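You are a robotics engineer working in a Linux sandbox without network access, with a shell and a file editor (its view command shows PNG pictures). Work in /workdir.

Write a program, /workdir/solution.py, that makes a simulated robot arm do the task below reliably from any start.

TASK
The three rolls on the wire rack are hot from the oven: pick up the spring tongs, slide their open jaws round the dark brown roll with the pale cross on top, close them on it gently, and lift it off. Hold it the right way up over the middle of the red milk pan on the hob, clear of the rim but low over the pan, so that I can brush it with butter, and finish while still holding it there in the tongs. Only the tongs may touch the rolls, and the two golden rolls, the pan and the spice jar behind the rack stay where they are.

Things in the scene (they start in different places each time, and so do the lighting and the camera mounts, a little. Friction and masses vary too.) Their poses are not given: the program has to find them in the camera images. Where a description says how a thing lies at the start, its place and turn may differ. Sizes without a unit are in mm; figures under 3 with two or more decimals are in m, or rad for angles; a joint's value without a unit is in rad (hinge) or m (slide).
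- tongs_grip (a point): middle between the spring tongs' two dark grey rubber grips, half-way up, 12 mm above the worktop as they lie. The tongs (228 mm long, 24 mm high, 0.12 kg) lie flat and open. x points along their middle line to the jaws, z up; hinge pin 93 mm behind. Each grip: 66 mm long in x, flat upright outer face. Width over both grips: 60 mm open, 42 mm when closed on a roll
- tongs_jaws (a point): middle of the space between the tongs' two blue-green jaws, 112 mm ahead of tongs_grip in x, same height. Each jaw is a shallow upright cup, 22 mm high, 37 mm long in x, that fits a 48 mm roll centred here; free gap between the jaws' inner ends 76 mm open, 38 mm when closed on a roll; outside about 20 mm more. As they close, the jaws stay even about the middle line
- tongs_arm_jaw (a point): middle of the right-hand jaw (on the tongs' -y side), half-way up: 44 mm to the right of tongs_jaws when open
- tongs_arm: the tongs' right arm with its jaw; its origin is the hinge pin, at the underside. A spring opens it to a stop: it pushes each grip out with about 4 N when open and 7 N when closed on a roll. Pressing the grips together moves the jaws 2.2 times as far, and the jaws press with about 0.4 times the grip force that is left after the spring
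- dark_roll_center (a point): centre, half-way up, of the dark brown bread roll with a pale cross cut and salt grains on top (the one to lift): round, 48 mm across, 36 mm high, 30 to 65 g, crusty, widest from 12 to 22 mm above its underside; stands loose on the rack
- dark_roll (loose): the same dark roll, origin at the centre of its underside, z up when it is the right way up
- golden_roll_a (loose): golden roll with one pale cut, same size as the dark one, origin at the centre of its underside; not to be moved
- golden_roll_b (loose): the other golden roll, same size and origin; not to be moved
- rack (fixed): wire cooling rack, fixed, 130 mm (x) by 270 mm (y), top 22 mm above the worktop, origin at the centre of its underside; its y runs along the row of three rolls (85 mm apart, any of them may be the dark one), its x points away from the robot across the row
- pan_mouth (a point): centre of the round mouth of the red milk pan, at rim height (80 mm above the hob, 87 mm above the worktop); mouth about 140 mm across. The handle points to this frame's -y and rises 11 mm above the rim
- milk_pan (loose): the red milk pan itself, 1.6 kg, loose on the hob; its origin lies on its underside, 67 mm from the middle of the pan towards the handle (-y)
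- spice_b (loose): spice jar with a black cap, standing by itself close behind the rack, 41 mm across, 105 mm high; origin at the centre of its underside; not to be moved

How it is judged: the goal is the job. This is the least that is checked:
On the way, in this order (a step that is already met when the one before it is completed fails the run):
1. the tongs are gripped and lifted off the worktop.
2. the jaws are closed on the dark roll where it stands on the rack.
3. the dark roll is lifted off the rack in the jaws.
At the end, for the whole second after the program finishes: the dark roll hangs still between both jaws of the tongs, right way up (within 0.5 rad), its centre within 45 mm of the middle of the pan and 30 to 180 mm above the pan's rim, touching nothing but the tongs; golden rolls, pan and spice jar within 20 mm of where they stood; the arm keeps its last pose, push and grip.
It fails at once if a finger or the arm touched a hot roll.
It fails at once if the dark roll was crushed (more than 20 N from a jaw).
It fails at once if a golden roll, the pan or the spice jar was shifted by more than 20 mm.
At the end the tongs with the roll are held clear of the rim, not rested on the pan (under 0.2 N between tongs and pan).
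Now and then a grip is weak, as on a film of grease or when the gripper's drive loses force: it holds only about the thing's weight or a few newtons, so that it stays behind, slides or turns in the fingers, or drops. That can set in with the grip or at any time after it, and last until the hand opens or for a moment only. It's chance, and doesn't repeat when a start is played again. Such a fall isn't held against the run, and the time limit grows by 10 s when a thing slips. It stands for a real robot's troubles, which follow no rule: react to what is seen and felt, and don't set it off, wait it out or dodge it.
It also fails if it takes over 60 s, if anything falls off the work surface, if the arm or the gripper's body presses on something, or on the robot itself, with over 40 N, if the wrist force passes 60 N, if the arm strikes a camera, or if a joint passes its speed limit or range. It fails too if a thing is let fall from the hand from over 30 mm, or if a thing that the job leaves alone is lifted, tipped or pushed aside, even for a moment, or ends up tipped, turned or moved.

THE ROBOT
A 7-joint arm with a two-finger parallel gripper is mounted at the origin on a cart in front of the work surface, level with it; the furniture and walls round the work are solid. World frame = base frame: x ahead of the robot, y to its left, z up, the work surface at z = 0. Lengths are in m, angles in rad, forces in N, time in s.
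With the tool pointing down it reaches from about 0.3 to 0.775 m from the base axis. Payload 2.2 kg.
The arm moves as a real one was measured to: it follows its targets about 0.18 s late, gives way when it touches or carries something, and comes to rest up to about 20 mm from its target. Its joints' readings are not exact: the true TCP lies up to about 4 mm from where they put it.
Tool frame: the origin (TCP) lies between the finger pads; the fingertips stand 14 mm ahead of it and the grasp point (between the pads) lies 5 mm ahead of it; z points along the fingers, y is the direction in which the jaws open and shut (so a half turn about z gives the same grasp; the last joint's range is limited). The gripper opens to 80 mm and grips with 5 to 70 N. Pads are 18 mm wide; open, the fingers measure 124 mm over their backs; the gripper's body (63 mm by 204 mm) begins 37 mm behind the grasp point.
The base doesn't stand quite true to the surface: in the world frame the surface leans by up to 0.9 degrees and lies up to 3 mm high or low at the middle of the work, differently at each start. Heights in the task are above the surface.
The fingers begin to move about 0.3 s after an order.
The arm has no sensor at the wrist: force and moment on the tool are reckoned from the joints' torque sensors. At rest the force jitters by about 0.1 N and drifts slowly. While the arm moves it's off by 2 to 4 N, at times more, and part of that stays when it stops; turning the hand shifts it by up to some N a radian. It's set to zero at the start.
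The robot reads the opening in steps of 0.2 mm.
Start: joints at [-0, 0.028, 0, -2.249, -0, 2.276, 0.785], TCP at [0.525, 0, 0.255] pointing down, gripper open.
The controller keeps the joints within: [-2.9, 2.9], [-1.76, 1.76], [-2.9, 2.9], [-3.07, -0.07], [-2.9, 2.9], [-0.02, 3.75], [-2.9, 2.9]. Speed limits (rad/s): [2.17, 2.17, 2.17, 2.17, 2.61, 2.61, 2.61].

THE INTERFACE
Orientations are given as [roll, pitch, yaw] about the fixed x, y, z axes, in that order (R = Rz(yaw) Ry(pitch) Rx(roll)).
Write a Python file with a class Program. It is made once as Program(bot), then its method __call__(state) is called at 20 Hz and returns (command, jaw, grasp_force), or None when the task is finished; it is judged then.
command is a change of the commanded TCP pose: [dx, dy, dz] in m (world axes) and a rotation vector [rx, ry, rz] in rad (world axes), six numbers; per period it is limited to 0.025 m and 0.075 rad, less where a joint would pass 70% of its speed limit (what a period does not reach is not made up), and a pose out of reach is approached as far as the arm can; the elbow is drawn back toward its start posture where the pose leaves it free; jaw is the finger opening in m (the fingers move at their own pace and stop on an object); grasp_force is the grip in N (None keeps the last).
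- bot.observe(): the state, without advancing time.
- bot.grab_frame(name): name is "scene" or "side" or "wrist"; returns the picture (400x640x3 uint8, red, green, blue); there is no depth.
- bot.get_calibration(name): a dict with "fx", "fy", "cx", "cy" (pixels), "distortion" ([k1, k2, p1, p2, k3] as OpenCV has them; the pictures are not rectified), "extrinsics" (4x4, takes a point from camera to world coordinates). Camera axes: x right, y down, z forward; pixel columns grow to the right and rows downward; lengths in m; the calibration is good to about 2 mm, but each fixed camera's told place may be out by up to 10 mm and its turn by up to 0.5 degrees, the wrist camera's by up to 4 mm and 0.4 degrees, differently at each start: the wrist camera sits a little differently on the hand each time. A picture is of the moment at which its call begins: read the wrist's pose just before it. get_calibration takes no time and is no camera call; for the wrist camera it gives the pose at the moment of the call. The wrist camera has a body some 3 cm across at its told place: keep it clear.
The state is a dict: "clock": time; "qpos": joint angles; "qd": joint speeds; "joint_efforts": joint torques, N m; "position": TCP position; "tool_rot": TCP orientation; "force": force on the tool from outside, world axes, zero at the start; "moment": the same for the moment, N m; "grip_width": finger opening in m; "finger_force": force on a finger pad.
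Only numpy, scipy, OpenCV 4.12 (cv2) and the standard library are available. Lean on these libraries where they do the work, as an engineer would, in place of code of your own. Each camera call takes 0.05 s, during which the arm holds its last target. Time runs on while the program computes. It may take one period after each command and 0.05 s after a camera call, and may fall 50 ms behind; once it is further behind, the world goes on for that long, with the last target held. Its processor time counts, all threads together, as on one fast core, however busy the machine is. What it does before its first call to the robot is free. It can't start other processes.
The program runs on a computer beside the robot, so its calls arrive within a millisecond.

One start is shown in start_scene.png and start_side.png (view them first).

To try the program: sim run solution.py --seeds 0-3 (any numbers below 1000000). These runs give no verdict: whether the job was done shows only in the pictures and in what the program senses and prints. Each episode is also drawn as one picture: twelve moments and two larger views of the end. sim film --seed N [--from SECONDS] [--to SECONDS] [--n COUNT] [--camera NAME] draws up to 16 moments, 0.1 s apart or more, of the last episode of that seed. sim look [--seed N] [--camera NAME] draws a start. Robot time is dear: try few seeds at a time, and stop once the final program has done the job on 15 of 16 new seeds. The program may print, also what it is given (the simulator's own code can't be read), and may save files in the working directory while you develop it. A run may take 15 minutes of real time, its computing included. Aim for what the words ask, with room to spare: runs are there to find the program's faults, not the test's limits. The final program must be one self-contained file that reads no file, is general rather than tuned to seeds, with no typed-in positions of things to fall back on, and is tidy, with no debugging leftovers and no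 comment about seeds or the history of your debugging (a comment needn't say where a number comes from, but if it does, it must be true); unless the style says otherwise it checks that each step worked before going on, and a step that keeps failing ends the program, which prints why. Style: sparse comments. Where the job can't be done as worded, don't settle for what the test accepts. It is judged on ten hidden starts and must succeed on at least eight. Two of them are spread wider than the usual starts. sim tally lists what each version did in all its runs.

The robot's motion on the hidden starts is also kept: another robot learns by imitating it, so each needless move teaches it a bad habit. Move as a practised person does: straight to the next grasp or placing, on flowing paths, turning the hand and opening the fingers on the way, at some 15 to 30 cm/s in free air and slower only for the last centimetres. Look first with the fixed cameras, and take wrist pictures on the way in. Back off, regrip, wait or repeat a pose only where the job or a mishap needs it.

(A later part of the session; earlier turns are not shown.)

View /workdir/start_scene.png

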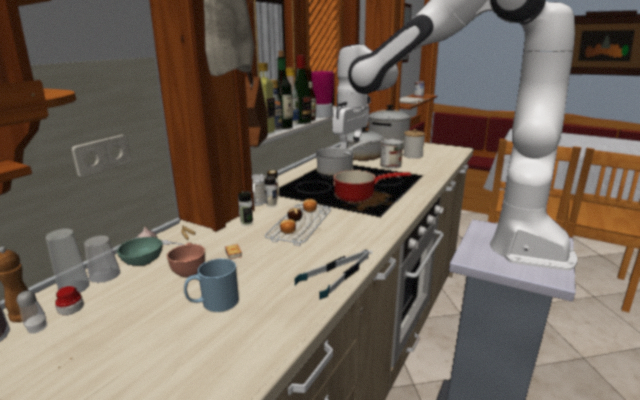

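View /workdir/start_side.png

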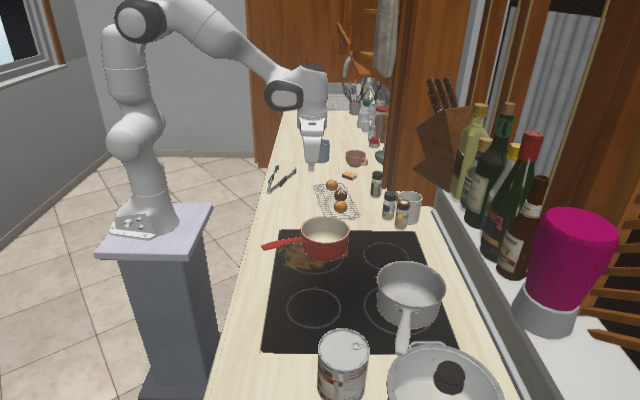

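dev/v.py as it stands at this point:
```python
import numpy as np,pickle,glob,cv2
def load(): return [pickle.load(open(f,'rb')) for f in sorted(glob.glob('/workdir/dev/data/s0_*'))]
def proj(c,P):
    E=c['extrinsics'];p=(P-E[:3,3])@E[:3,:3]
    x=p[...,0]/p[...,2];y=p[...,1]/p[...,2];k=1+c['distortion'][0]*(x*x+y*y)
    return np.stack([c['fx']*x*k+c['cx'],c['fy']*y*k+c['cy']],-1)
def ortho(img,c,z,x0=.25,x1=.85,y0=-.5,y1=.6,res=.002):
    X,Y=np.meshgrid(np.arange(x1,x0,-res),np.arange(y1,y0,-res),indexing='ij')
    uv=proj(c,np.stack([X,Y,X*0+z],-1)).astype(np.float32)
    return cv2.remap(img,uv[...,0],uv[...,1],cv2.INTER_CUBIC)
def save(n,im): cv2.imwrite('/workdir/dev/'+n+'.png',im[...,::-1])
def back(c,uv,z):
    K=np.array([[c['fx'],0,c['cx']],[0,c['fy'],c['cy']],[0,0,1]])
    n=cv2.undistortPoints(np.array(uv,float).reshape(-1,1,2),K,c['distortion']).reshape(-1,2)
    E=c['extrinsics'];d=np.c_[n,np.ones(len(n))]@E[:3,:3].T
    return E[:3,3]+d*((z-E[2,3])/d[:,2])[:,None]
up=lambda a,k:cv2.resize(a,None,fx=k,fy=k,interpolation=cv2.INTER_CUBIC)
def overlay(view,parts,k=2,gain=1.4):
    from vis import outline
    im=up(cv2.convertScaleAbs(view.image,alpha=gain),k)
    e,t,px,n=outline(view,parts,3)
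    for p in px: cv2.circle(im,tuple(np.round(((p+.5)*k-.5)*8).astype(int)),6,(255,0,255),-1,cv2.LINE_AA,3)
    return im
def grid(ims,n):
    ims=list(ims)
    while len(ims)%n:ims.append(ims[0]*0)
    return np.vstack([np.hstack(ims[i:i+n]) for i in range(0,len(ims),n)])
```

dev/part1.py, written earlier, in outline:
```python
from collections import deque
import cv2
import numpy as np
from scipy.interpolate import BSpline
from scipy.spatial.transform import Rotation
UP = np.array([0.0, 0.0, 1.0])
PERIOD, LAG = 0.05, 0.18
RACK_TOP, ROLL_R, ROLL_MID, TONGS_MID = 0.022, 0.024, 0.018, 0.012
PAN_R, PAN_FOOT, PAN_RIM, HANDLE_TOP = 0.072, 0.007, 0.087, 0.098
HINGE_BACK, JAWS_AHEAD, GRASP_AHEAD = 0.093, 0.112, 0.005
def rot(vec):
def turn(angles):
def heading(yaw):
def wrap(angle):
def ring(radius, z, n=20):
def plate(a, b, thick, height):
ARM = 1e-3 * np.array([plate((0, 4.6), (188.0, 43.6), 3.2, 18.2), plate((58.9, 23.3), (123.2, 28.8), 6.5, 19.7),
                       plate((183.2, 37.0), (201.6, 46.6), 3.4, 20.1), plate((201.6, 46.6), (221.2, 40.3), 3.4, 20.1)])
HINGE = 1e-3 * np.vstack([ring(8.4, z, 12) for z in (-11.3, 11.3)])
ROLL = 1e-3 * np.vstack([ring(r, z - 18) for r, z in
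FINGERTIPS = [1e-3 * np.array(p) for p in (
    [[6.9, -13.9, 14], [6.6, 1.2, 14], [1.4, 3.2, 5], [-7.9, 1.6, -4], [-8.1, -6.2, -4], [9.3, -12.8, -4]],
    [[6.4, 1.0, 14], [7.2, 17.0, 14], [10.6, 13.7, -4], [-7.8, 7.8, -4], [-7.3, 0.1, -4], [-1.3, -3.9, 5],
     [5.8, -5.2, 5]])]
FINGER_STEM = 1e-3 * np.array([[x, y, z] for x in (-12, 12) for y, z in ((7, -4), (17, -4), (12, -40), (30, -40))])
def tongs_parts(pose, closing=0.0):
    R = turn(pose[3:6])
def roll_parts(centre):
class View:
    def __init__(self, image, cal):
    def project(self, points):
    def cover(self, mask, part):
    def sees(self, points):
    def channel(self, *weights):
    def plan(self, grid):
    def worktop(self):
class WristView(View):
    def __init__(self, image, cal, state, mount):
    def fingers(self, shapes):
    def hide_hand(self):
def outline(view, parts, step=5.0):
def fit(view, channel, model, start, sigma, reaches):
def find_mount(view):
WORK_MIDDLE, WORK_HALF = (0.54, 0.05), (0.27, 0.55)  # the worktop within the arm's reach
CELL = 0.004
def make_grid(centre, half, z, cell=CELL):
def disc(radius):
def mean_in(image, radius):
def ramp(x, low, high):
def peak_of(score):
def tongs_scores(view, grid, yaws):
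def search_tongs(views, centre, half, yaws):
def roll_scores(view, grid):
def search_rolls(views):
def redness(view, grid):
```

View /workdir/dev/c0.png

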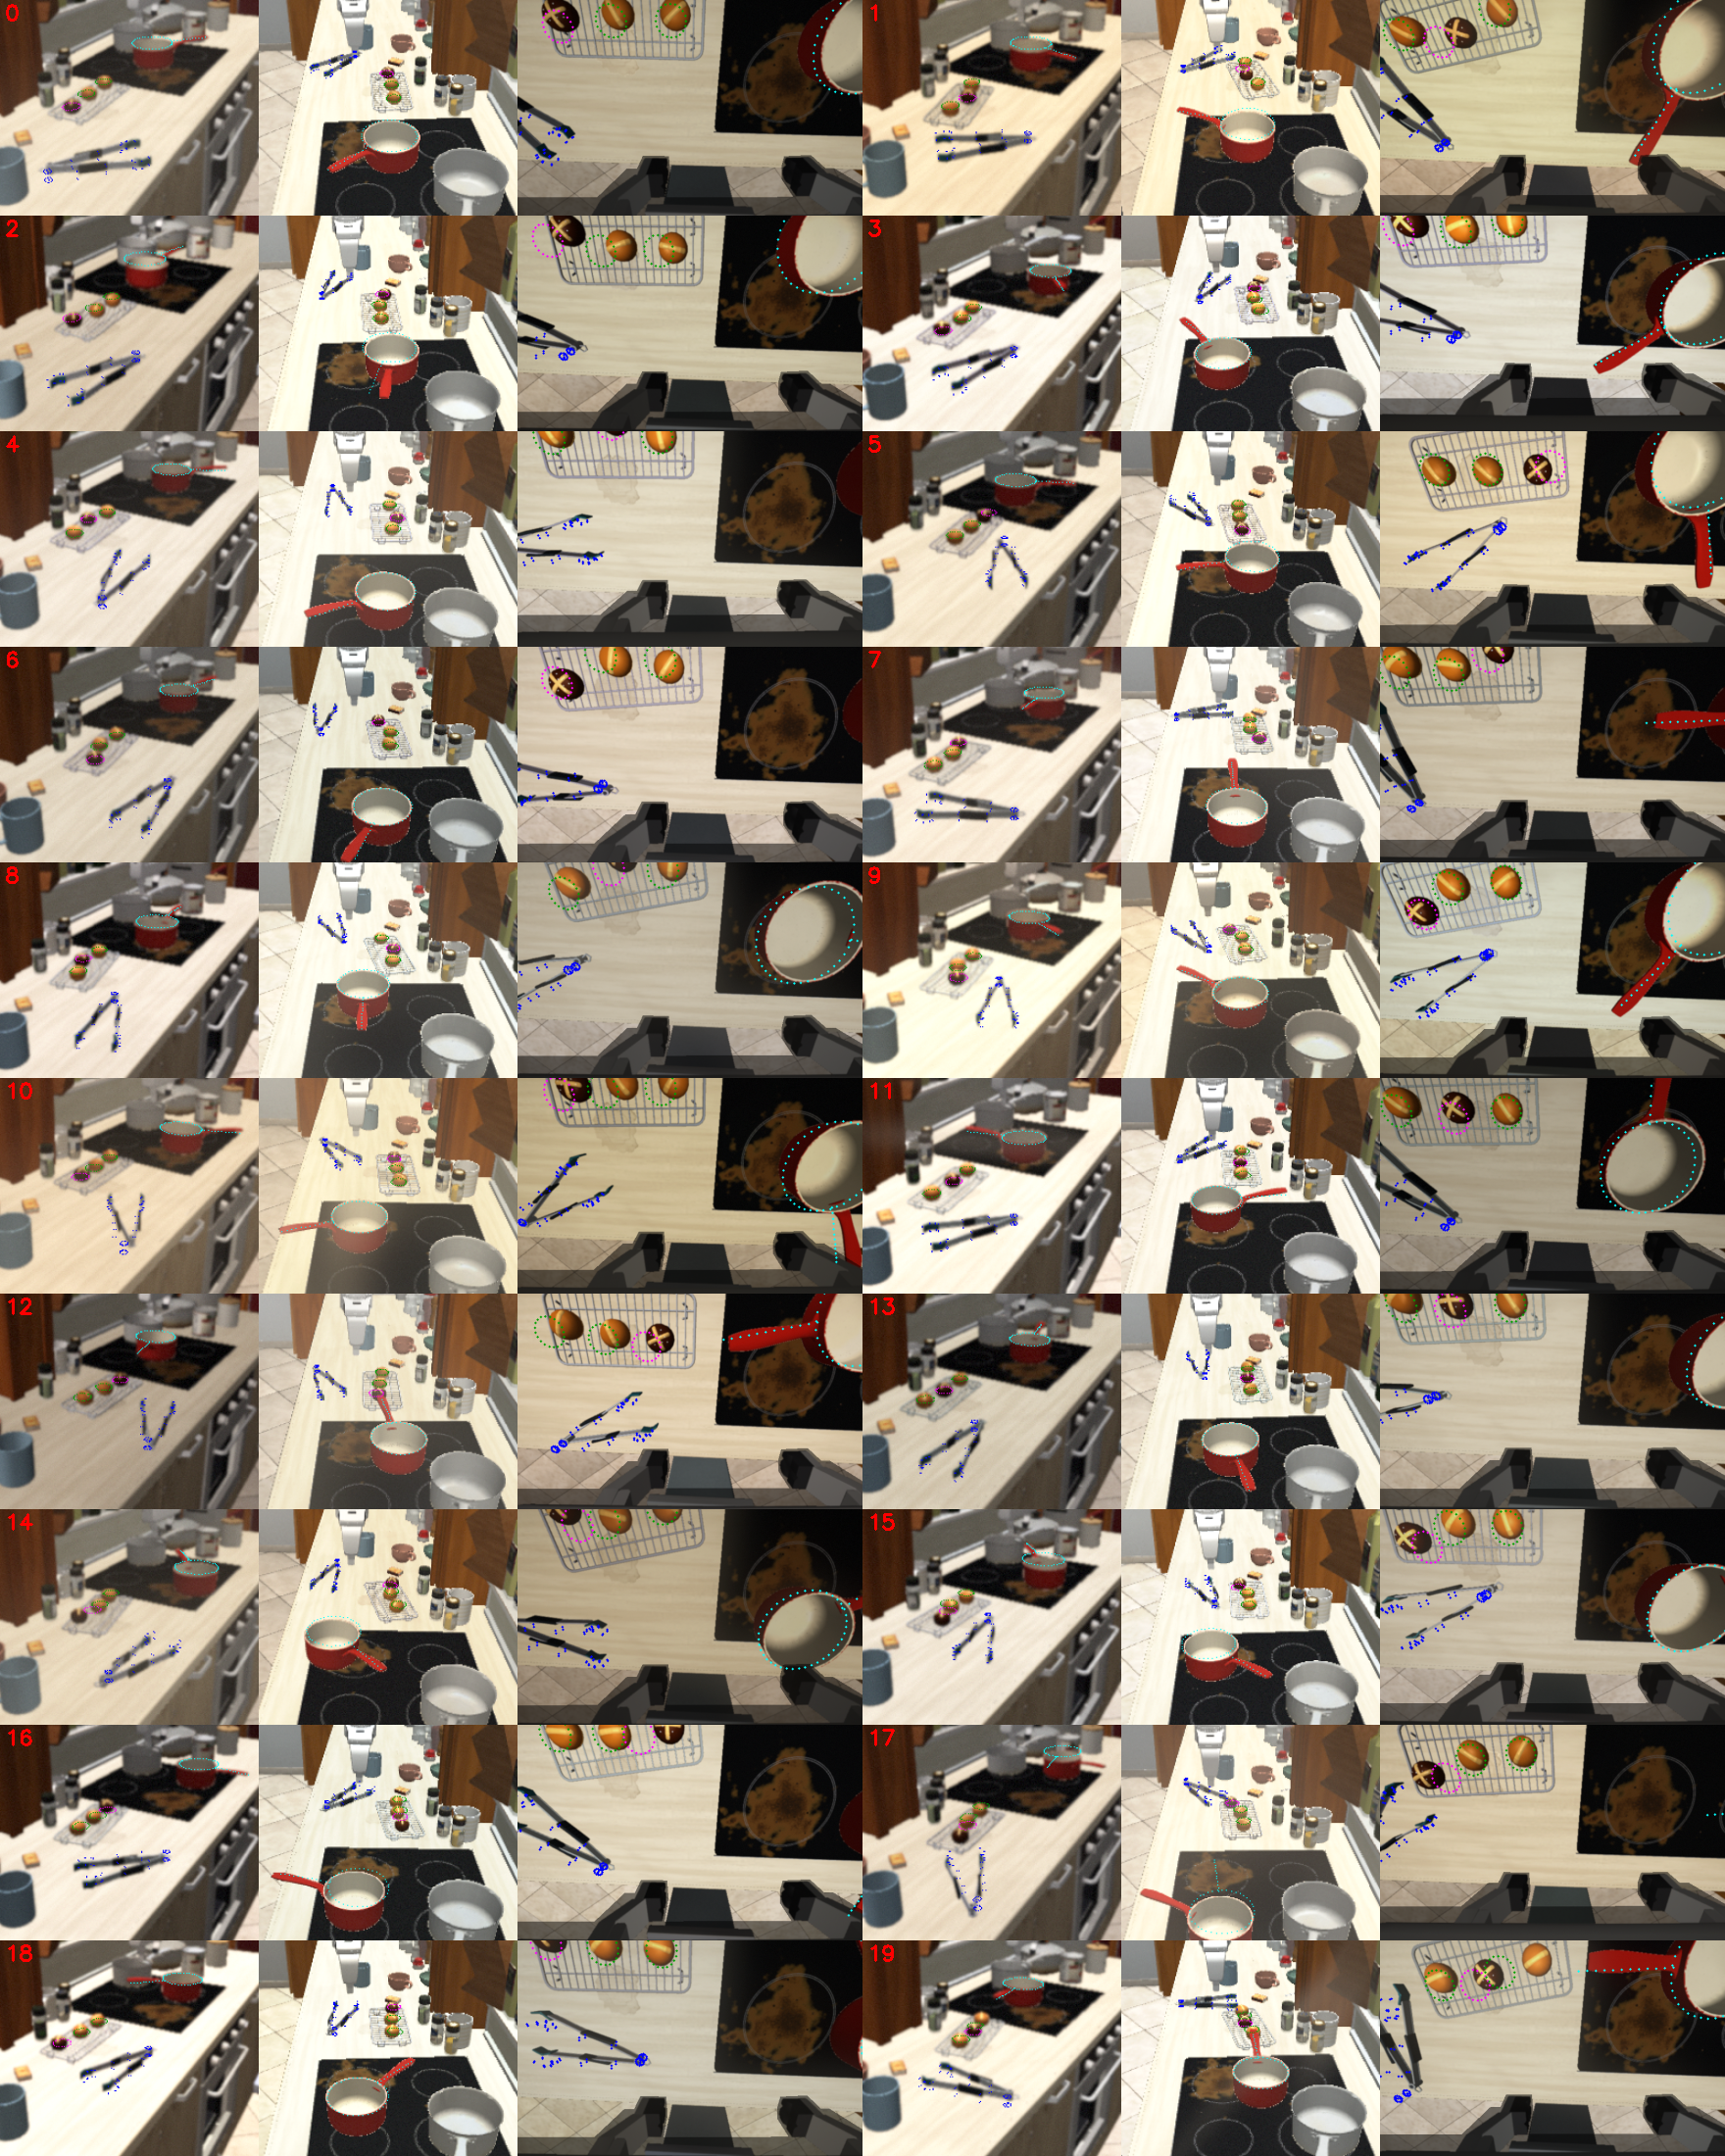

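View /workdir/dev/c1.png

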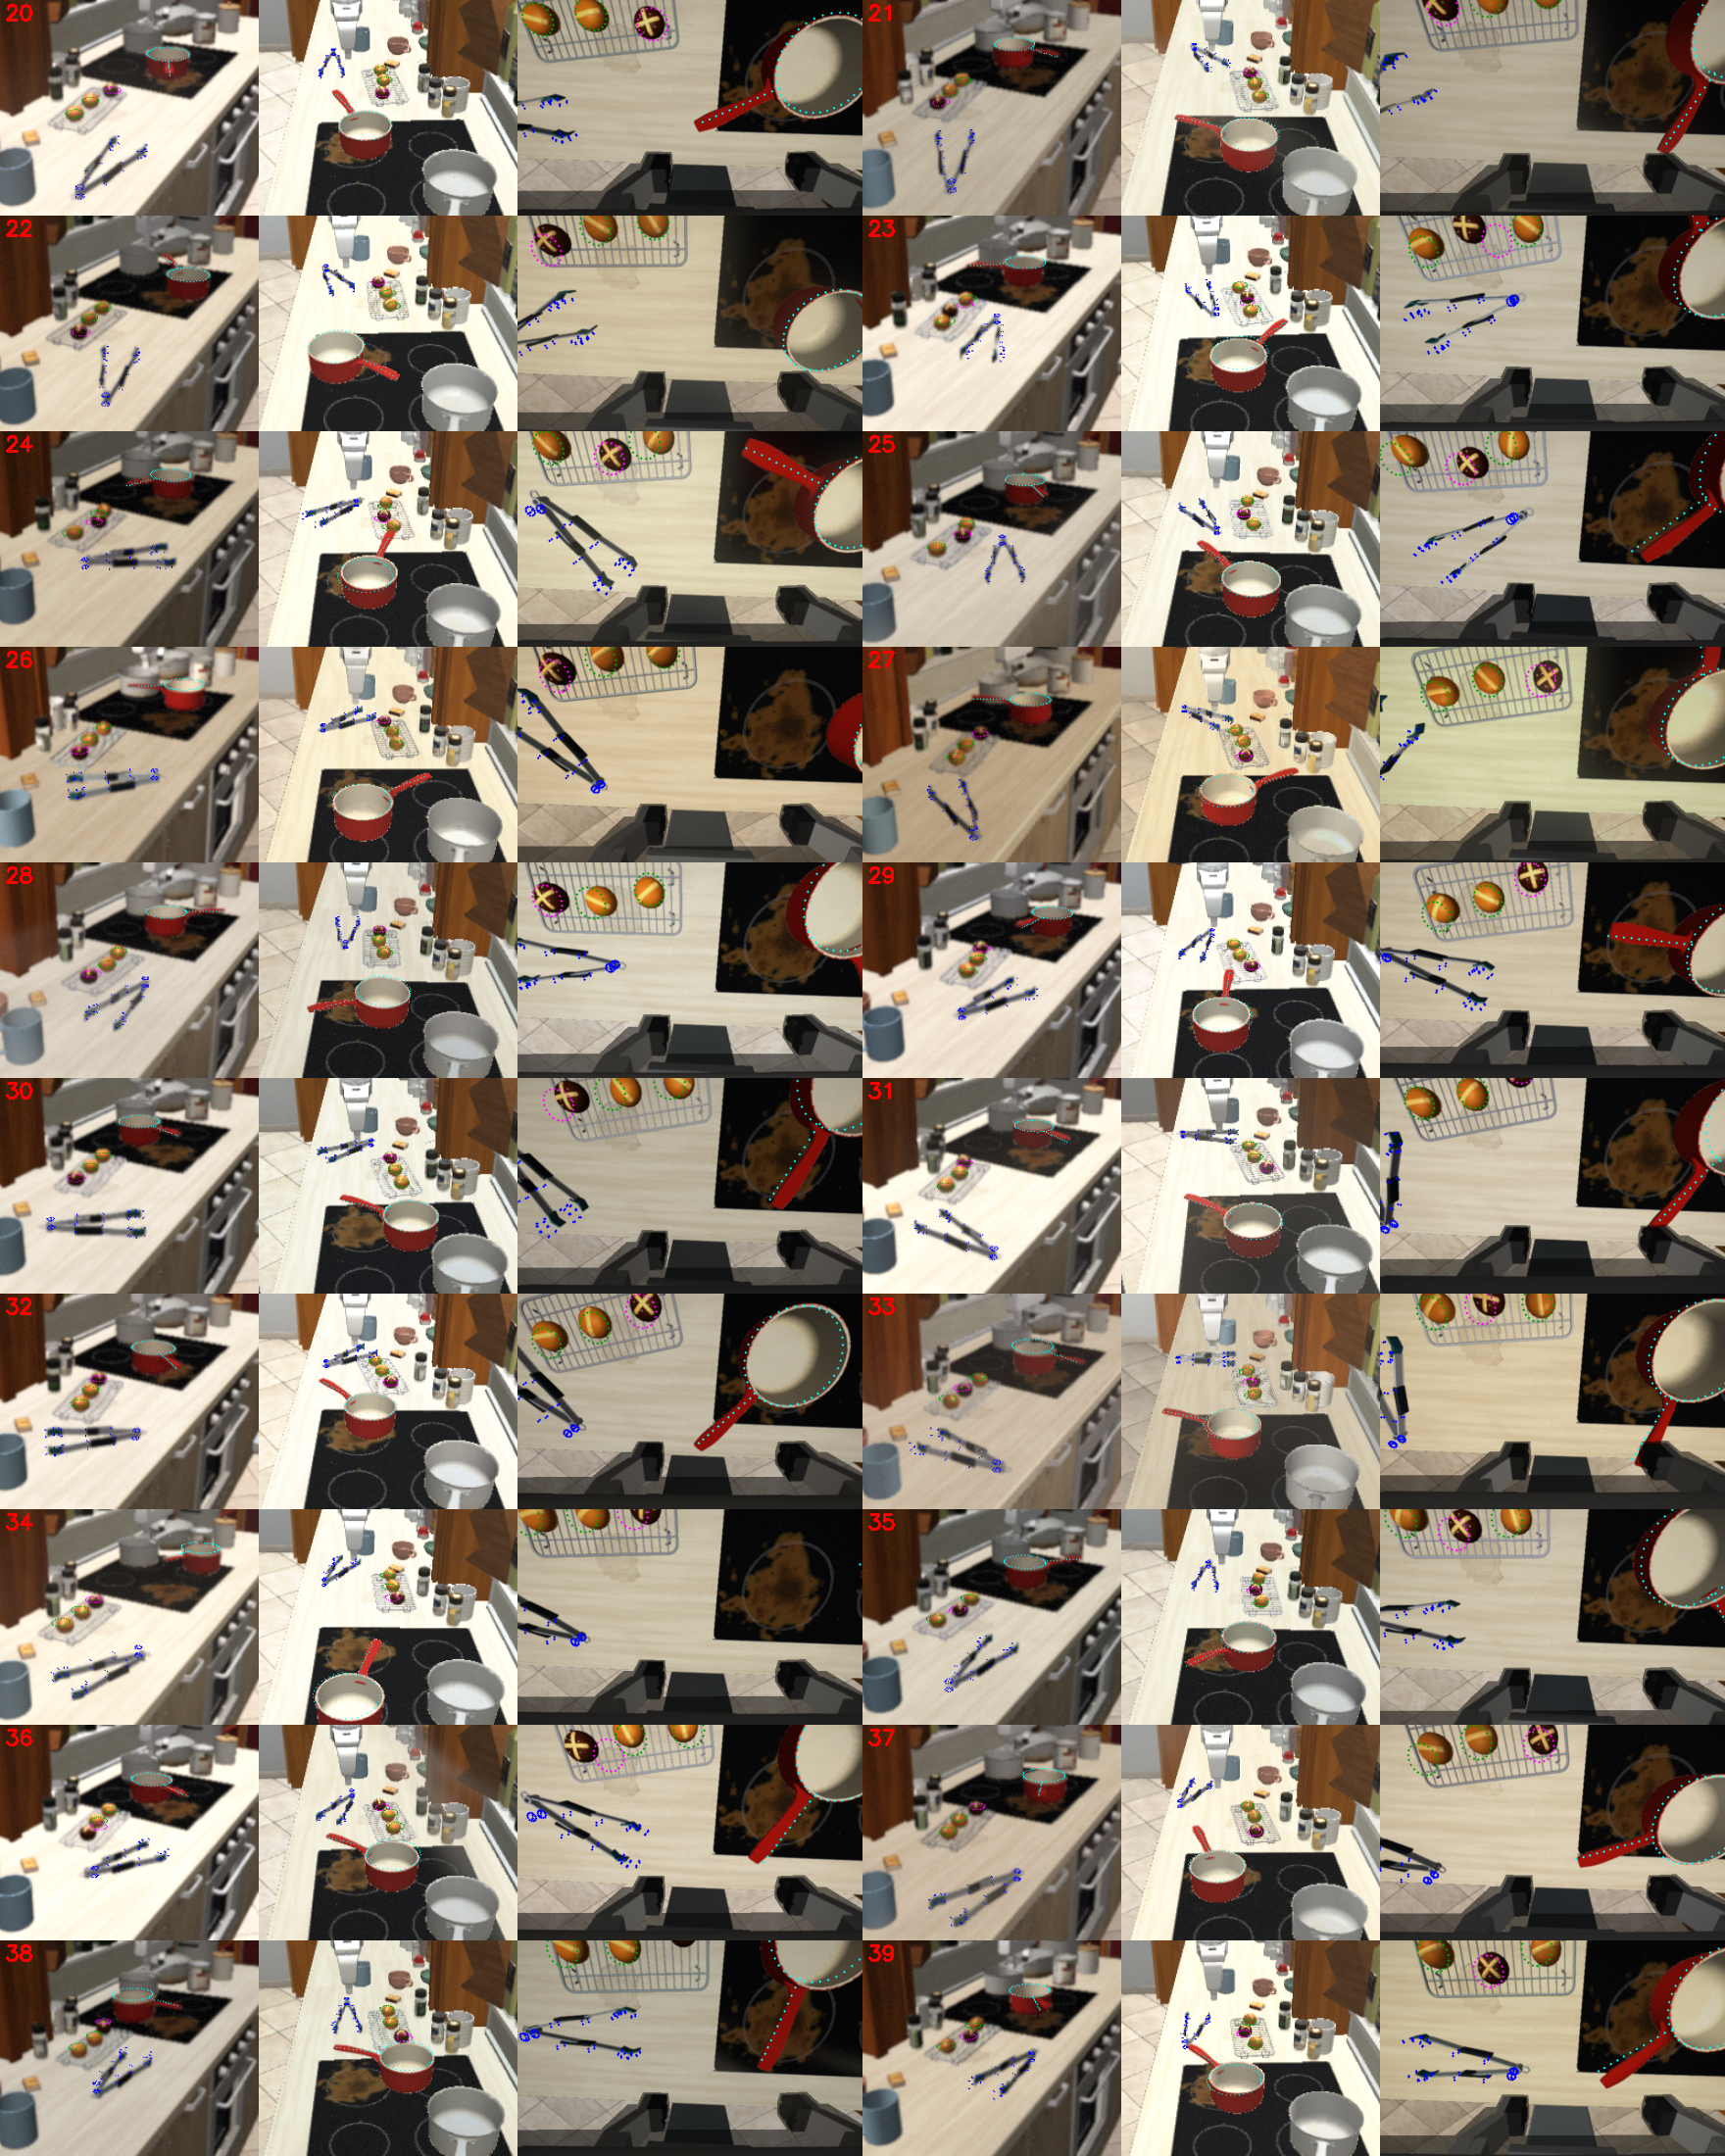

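```bash
cd /workdir/dev; python3 -c "
from v import load,save,grid as G,up
from part1 import *
np.set_printoptions(precision=2,suppress=True,linewidth=200)
D=load();ims=[]
for n in (1,10,14,16,17,19,23,36,12,33):
  V=[View(*D[n][k]) for k in('scene','side')];g=make_grid((.6,-.06),(.13,.44),.04)
  row=[]
  for v in V:
    rgb=v.plan(g)[0];s=roll_scores(v,g)
    row+=[np.uint8(np.clip(rgb*200,0,255)),np.uint8(np.clip(np.dstack([redness(v,g),s[1],s[0]])*255,0,255))]
  ims.append(up(np.hstack(row),2))
  c=search_pan(V)[0];print(n,V[1].plan(np.array([[c+[0,-.07,-.05],[.53,-.15,.007]]]))[0].ravel(),V[0].plan(np.array([[c+[-.03,.06,-.05]]]))[0].ravel())
save('z',np.vstack(ims))
"
```

View /workdir/dev/z.png

```text
1 [0.53 0.16 0.14 0.38 0.2  0.15] [0.41 0.1  0.1 ]
10 [0.59 0.4  0.4  0.97 0.95 0.93] [0.45 0.19 0.18]
14 [0.48 0.14 0.13 0.69 0.19 0.15] [0.42 0.21 0.2 ]
16 [0.42 0.13 0.11 0.34 0.26 0.17] [0.24 0.03 0.01]
17 [0.47 0.29 0.29 0.48 0.39 0.32] [0.33 0.08 0.08]
19 [0.4  0.13 0.12 0.31 0.25 0.2 ] [0.34 0.07 0.07]
23 [0.42 0.13 0.12 0.62 0.61 0.56] [0.31 0.07 0.07]
36 [0.42 0.13 0.12 0.36 0.27 0.18] [0.35 0.07 0.07]
12 [0.55 0.26 0.26 0.37 0.33 0.31] [0.56 0.13 0.13]
33 [0.73 0.28 0.26 0.72 0.3  0.3 ] [0.5  0.22 0.22]
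```

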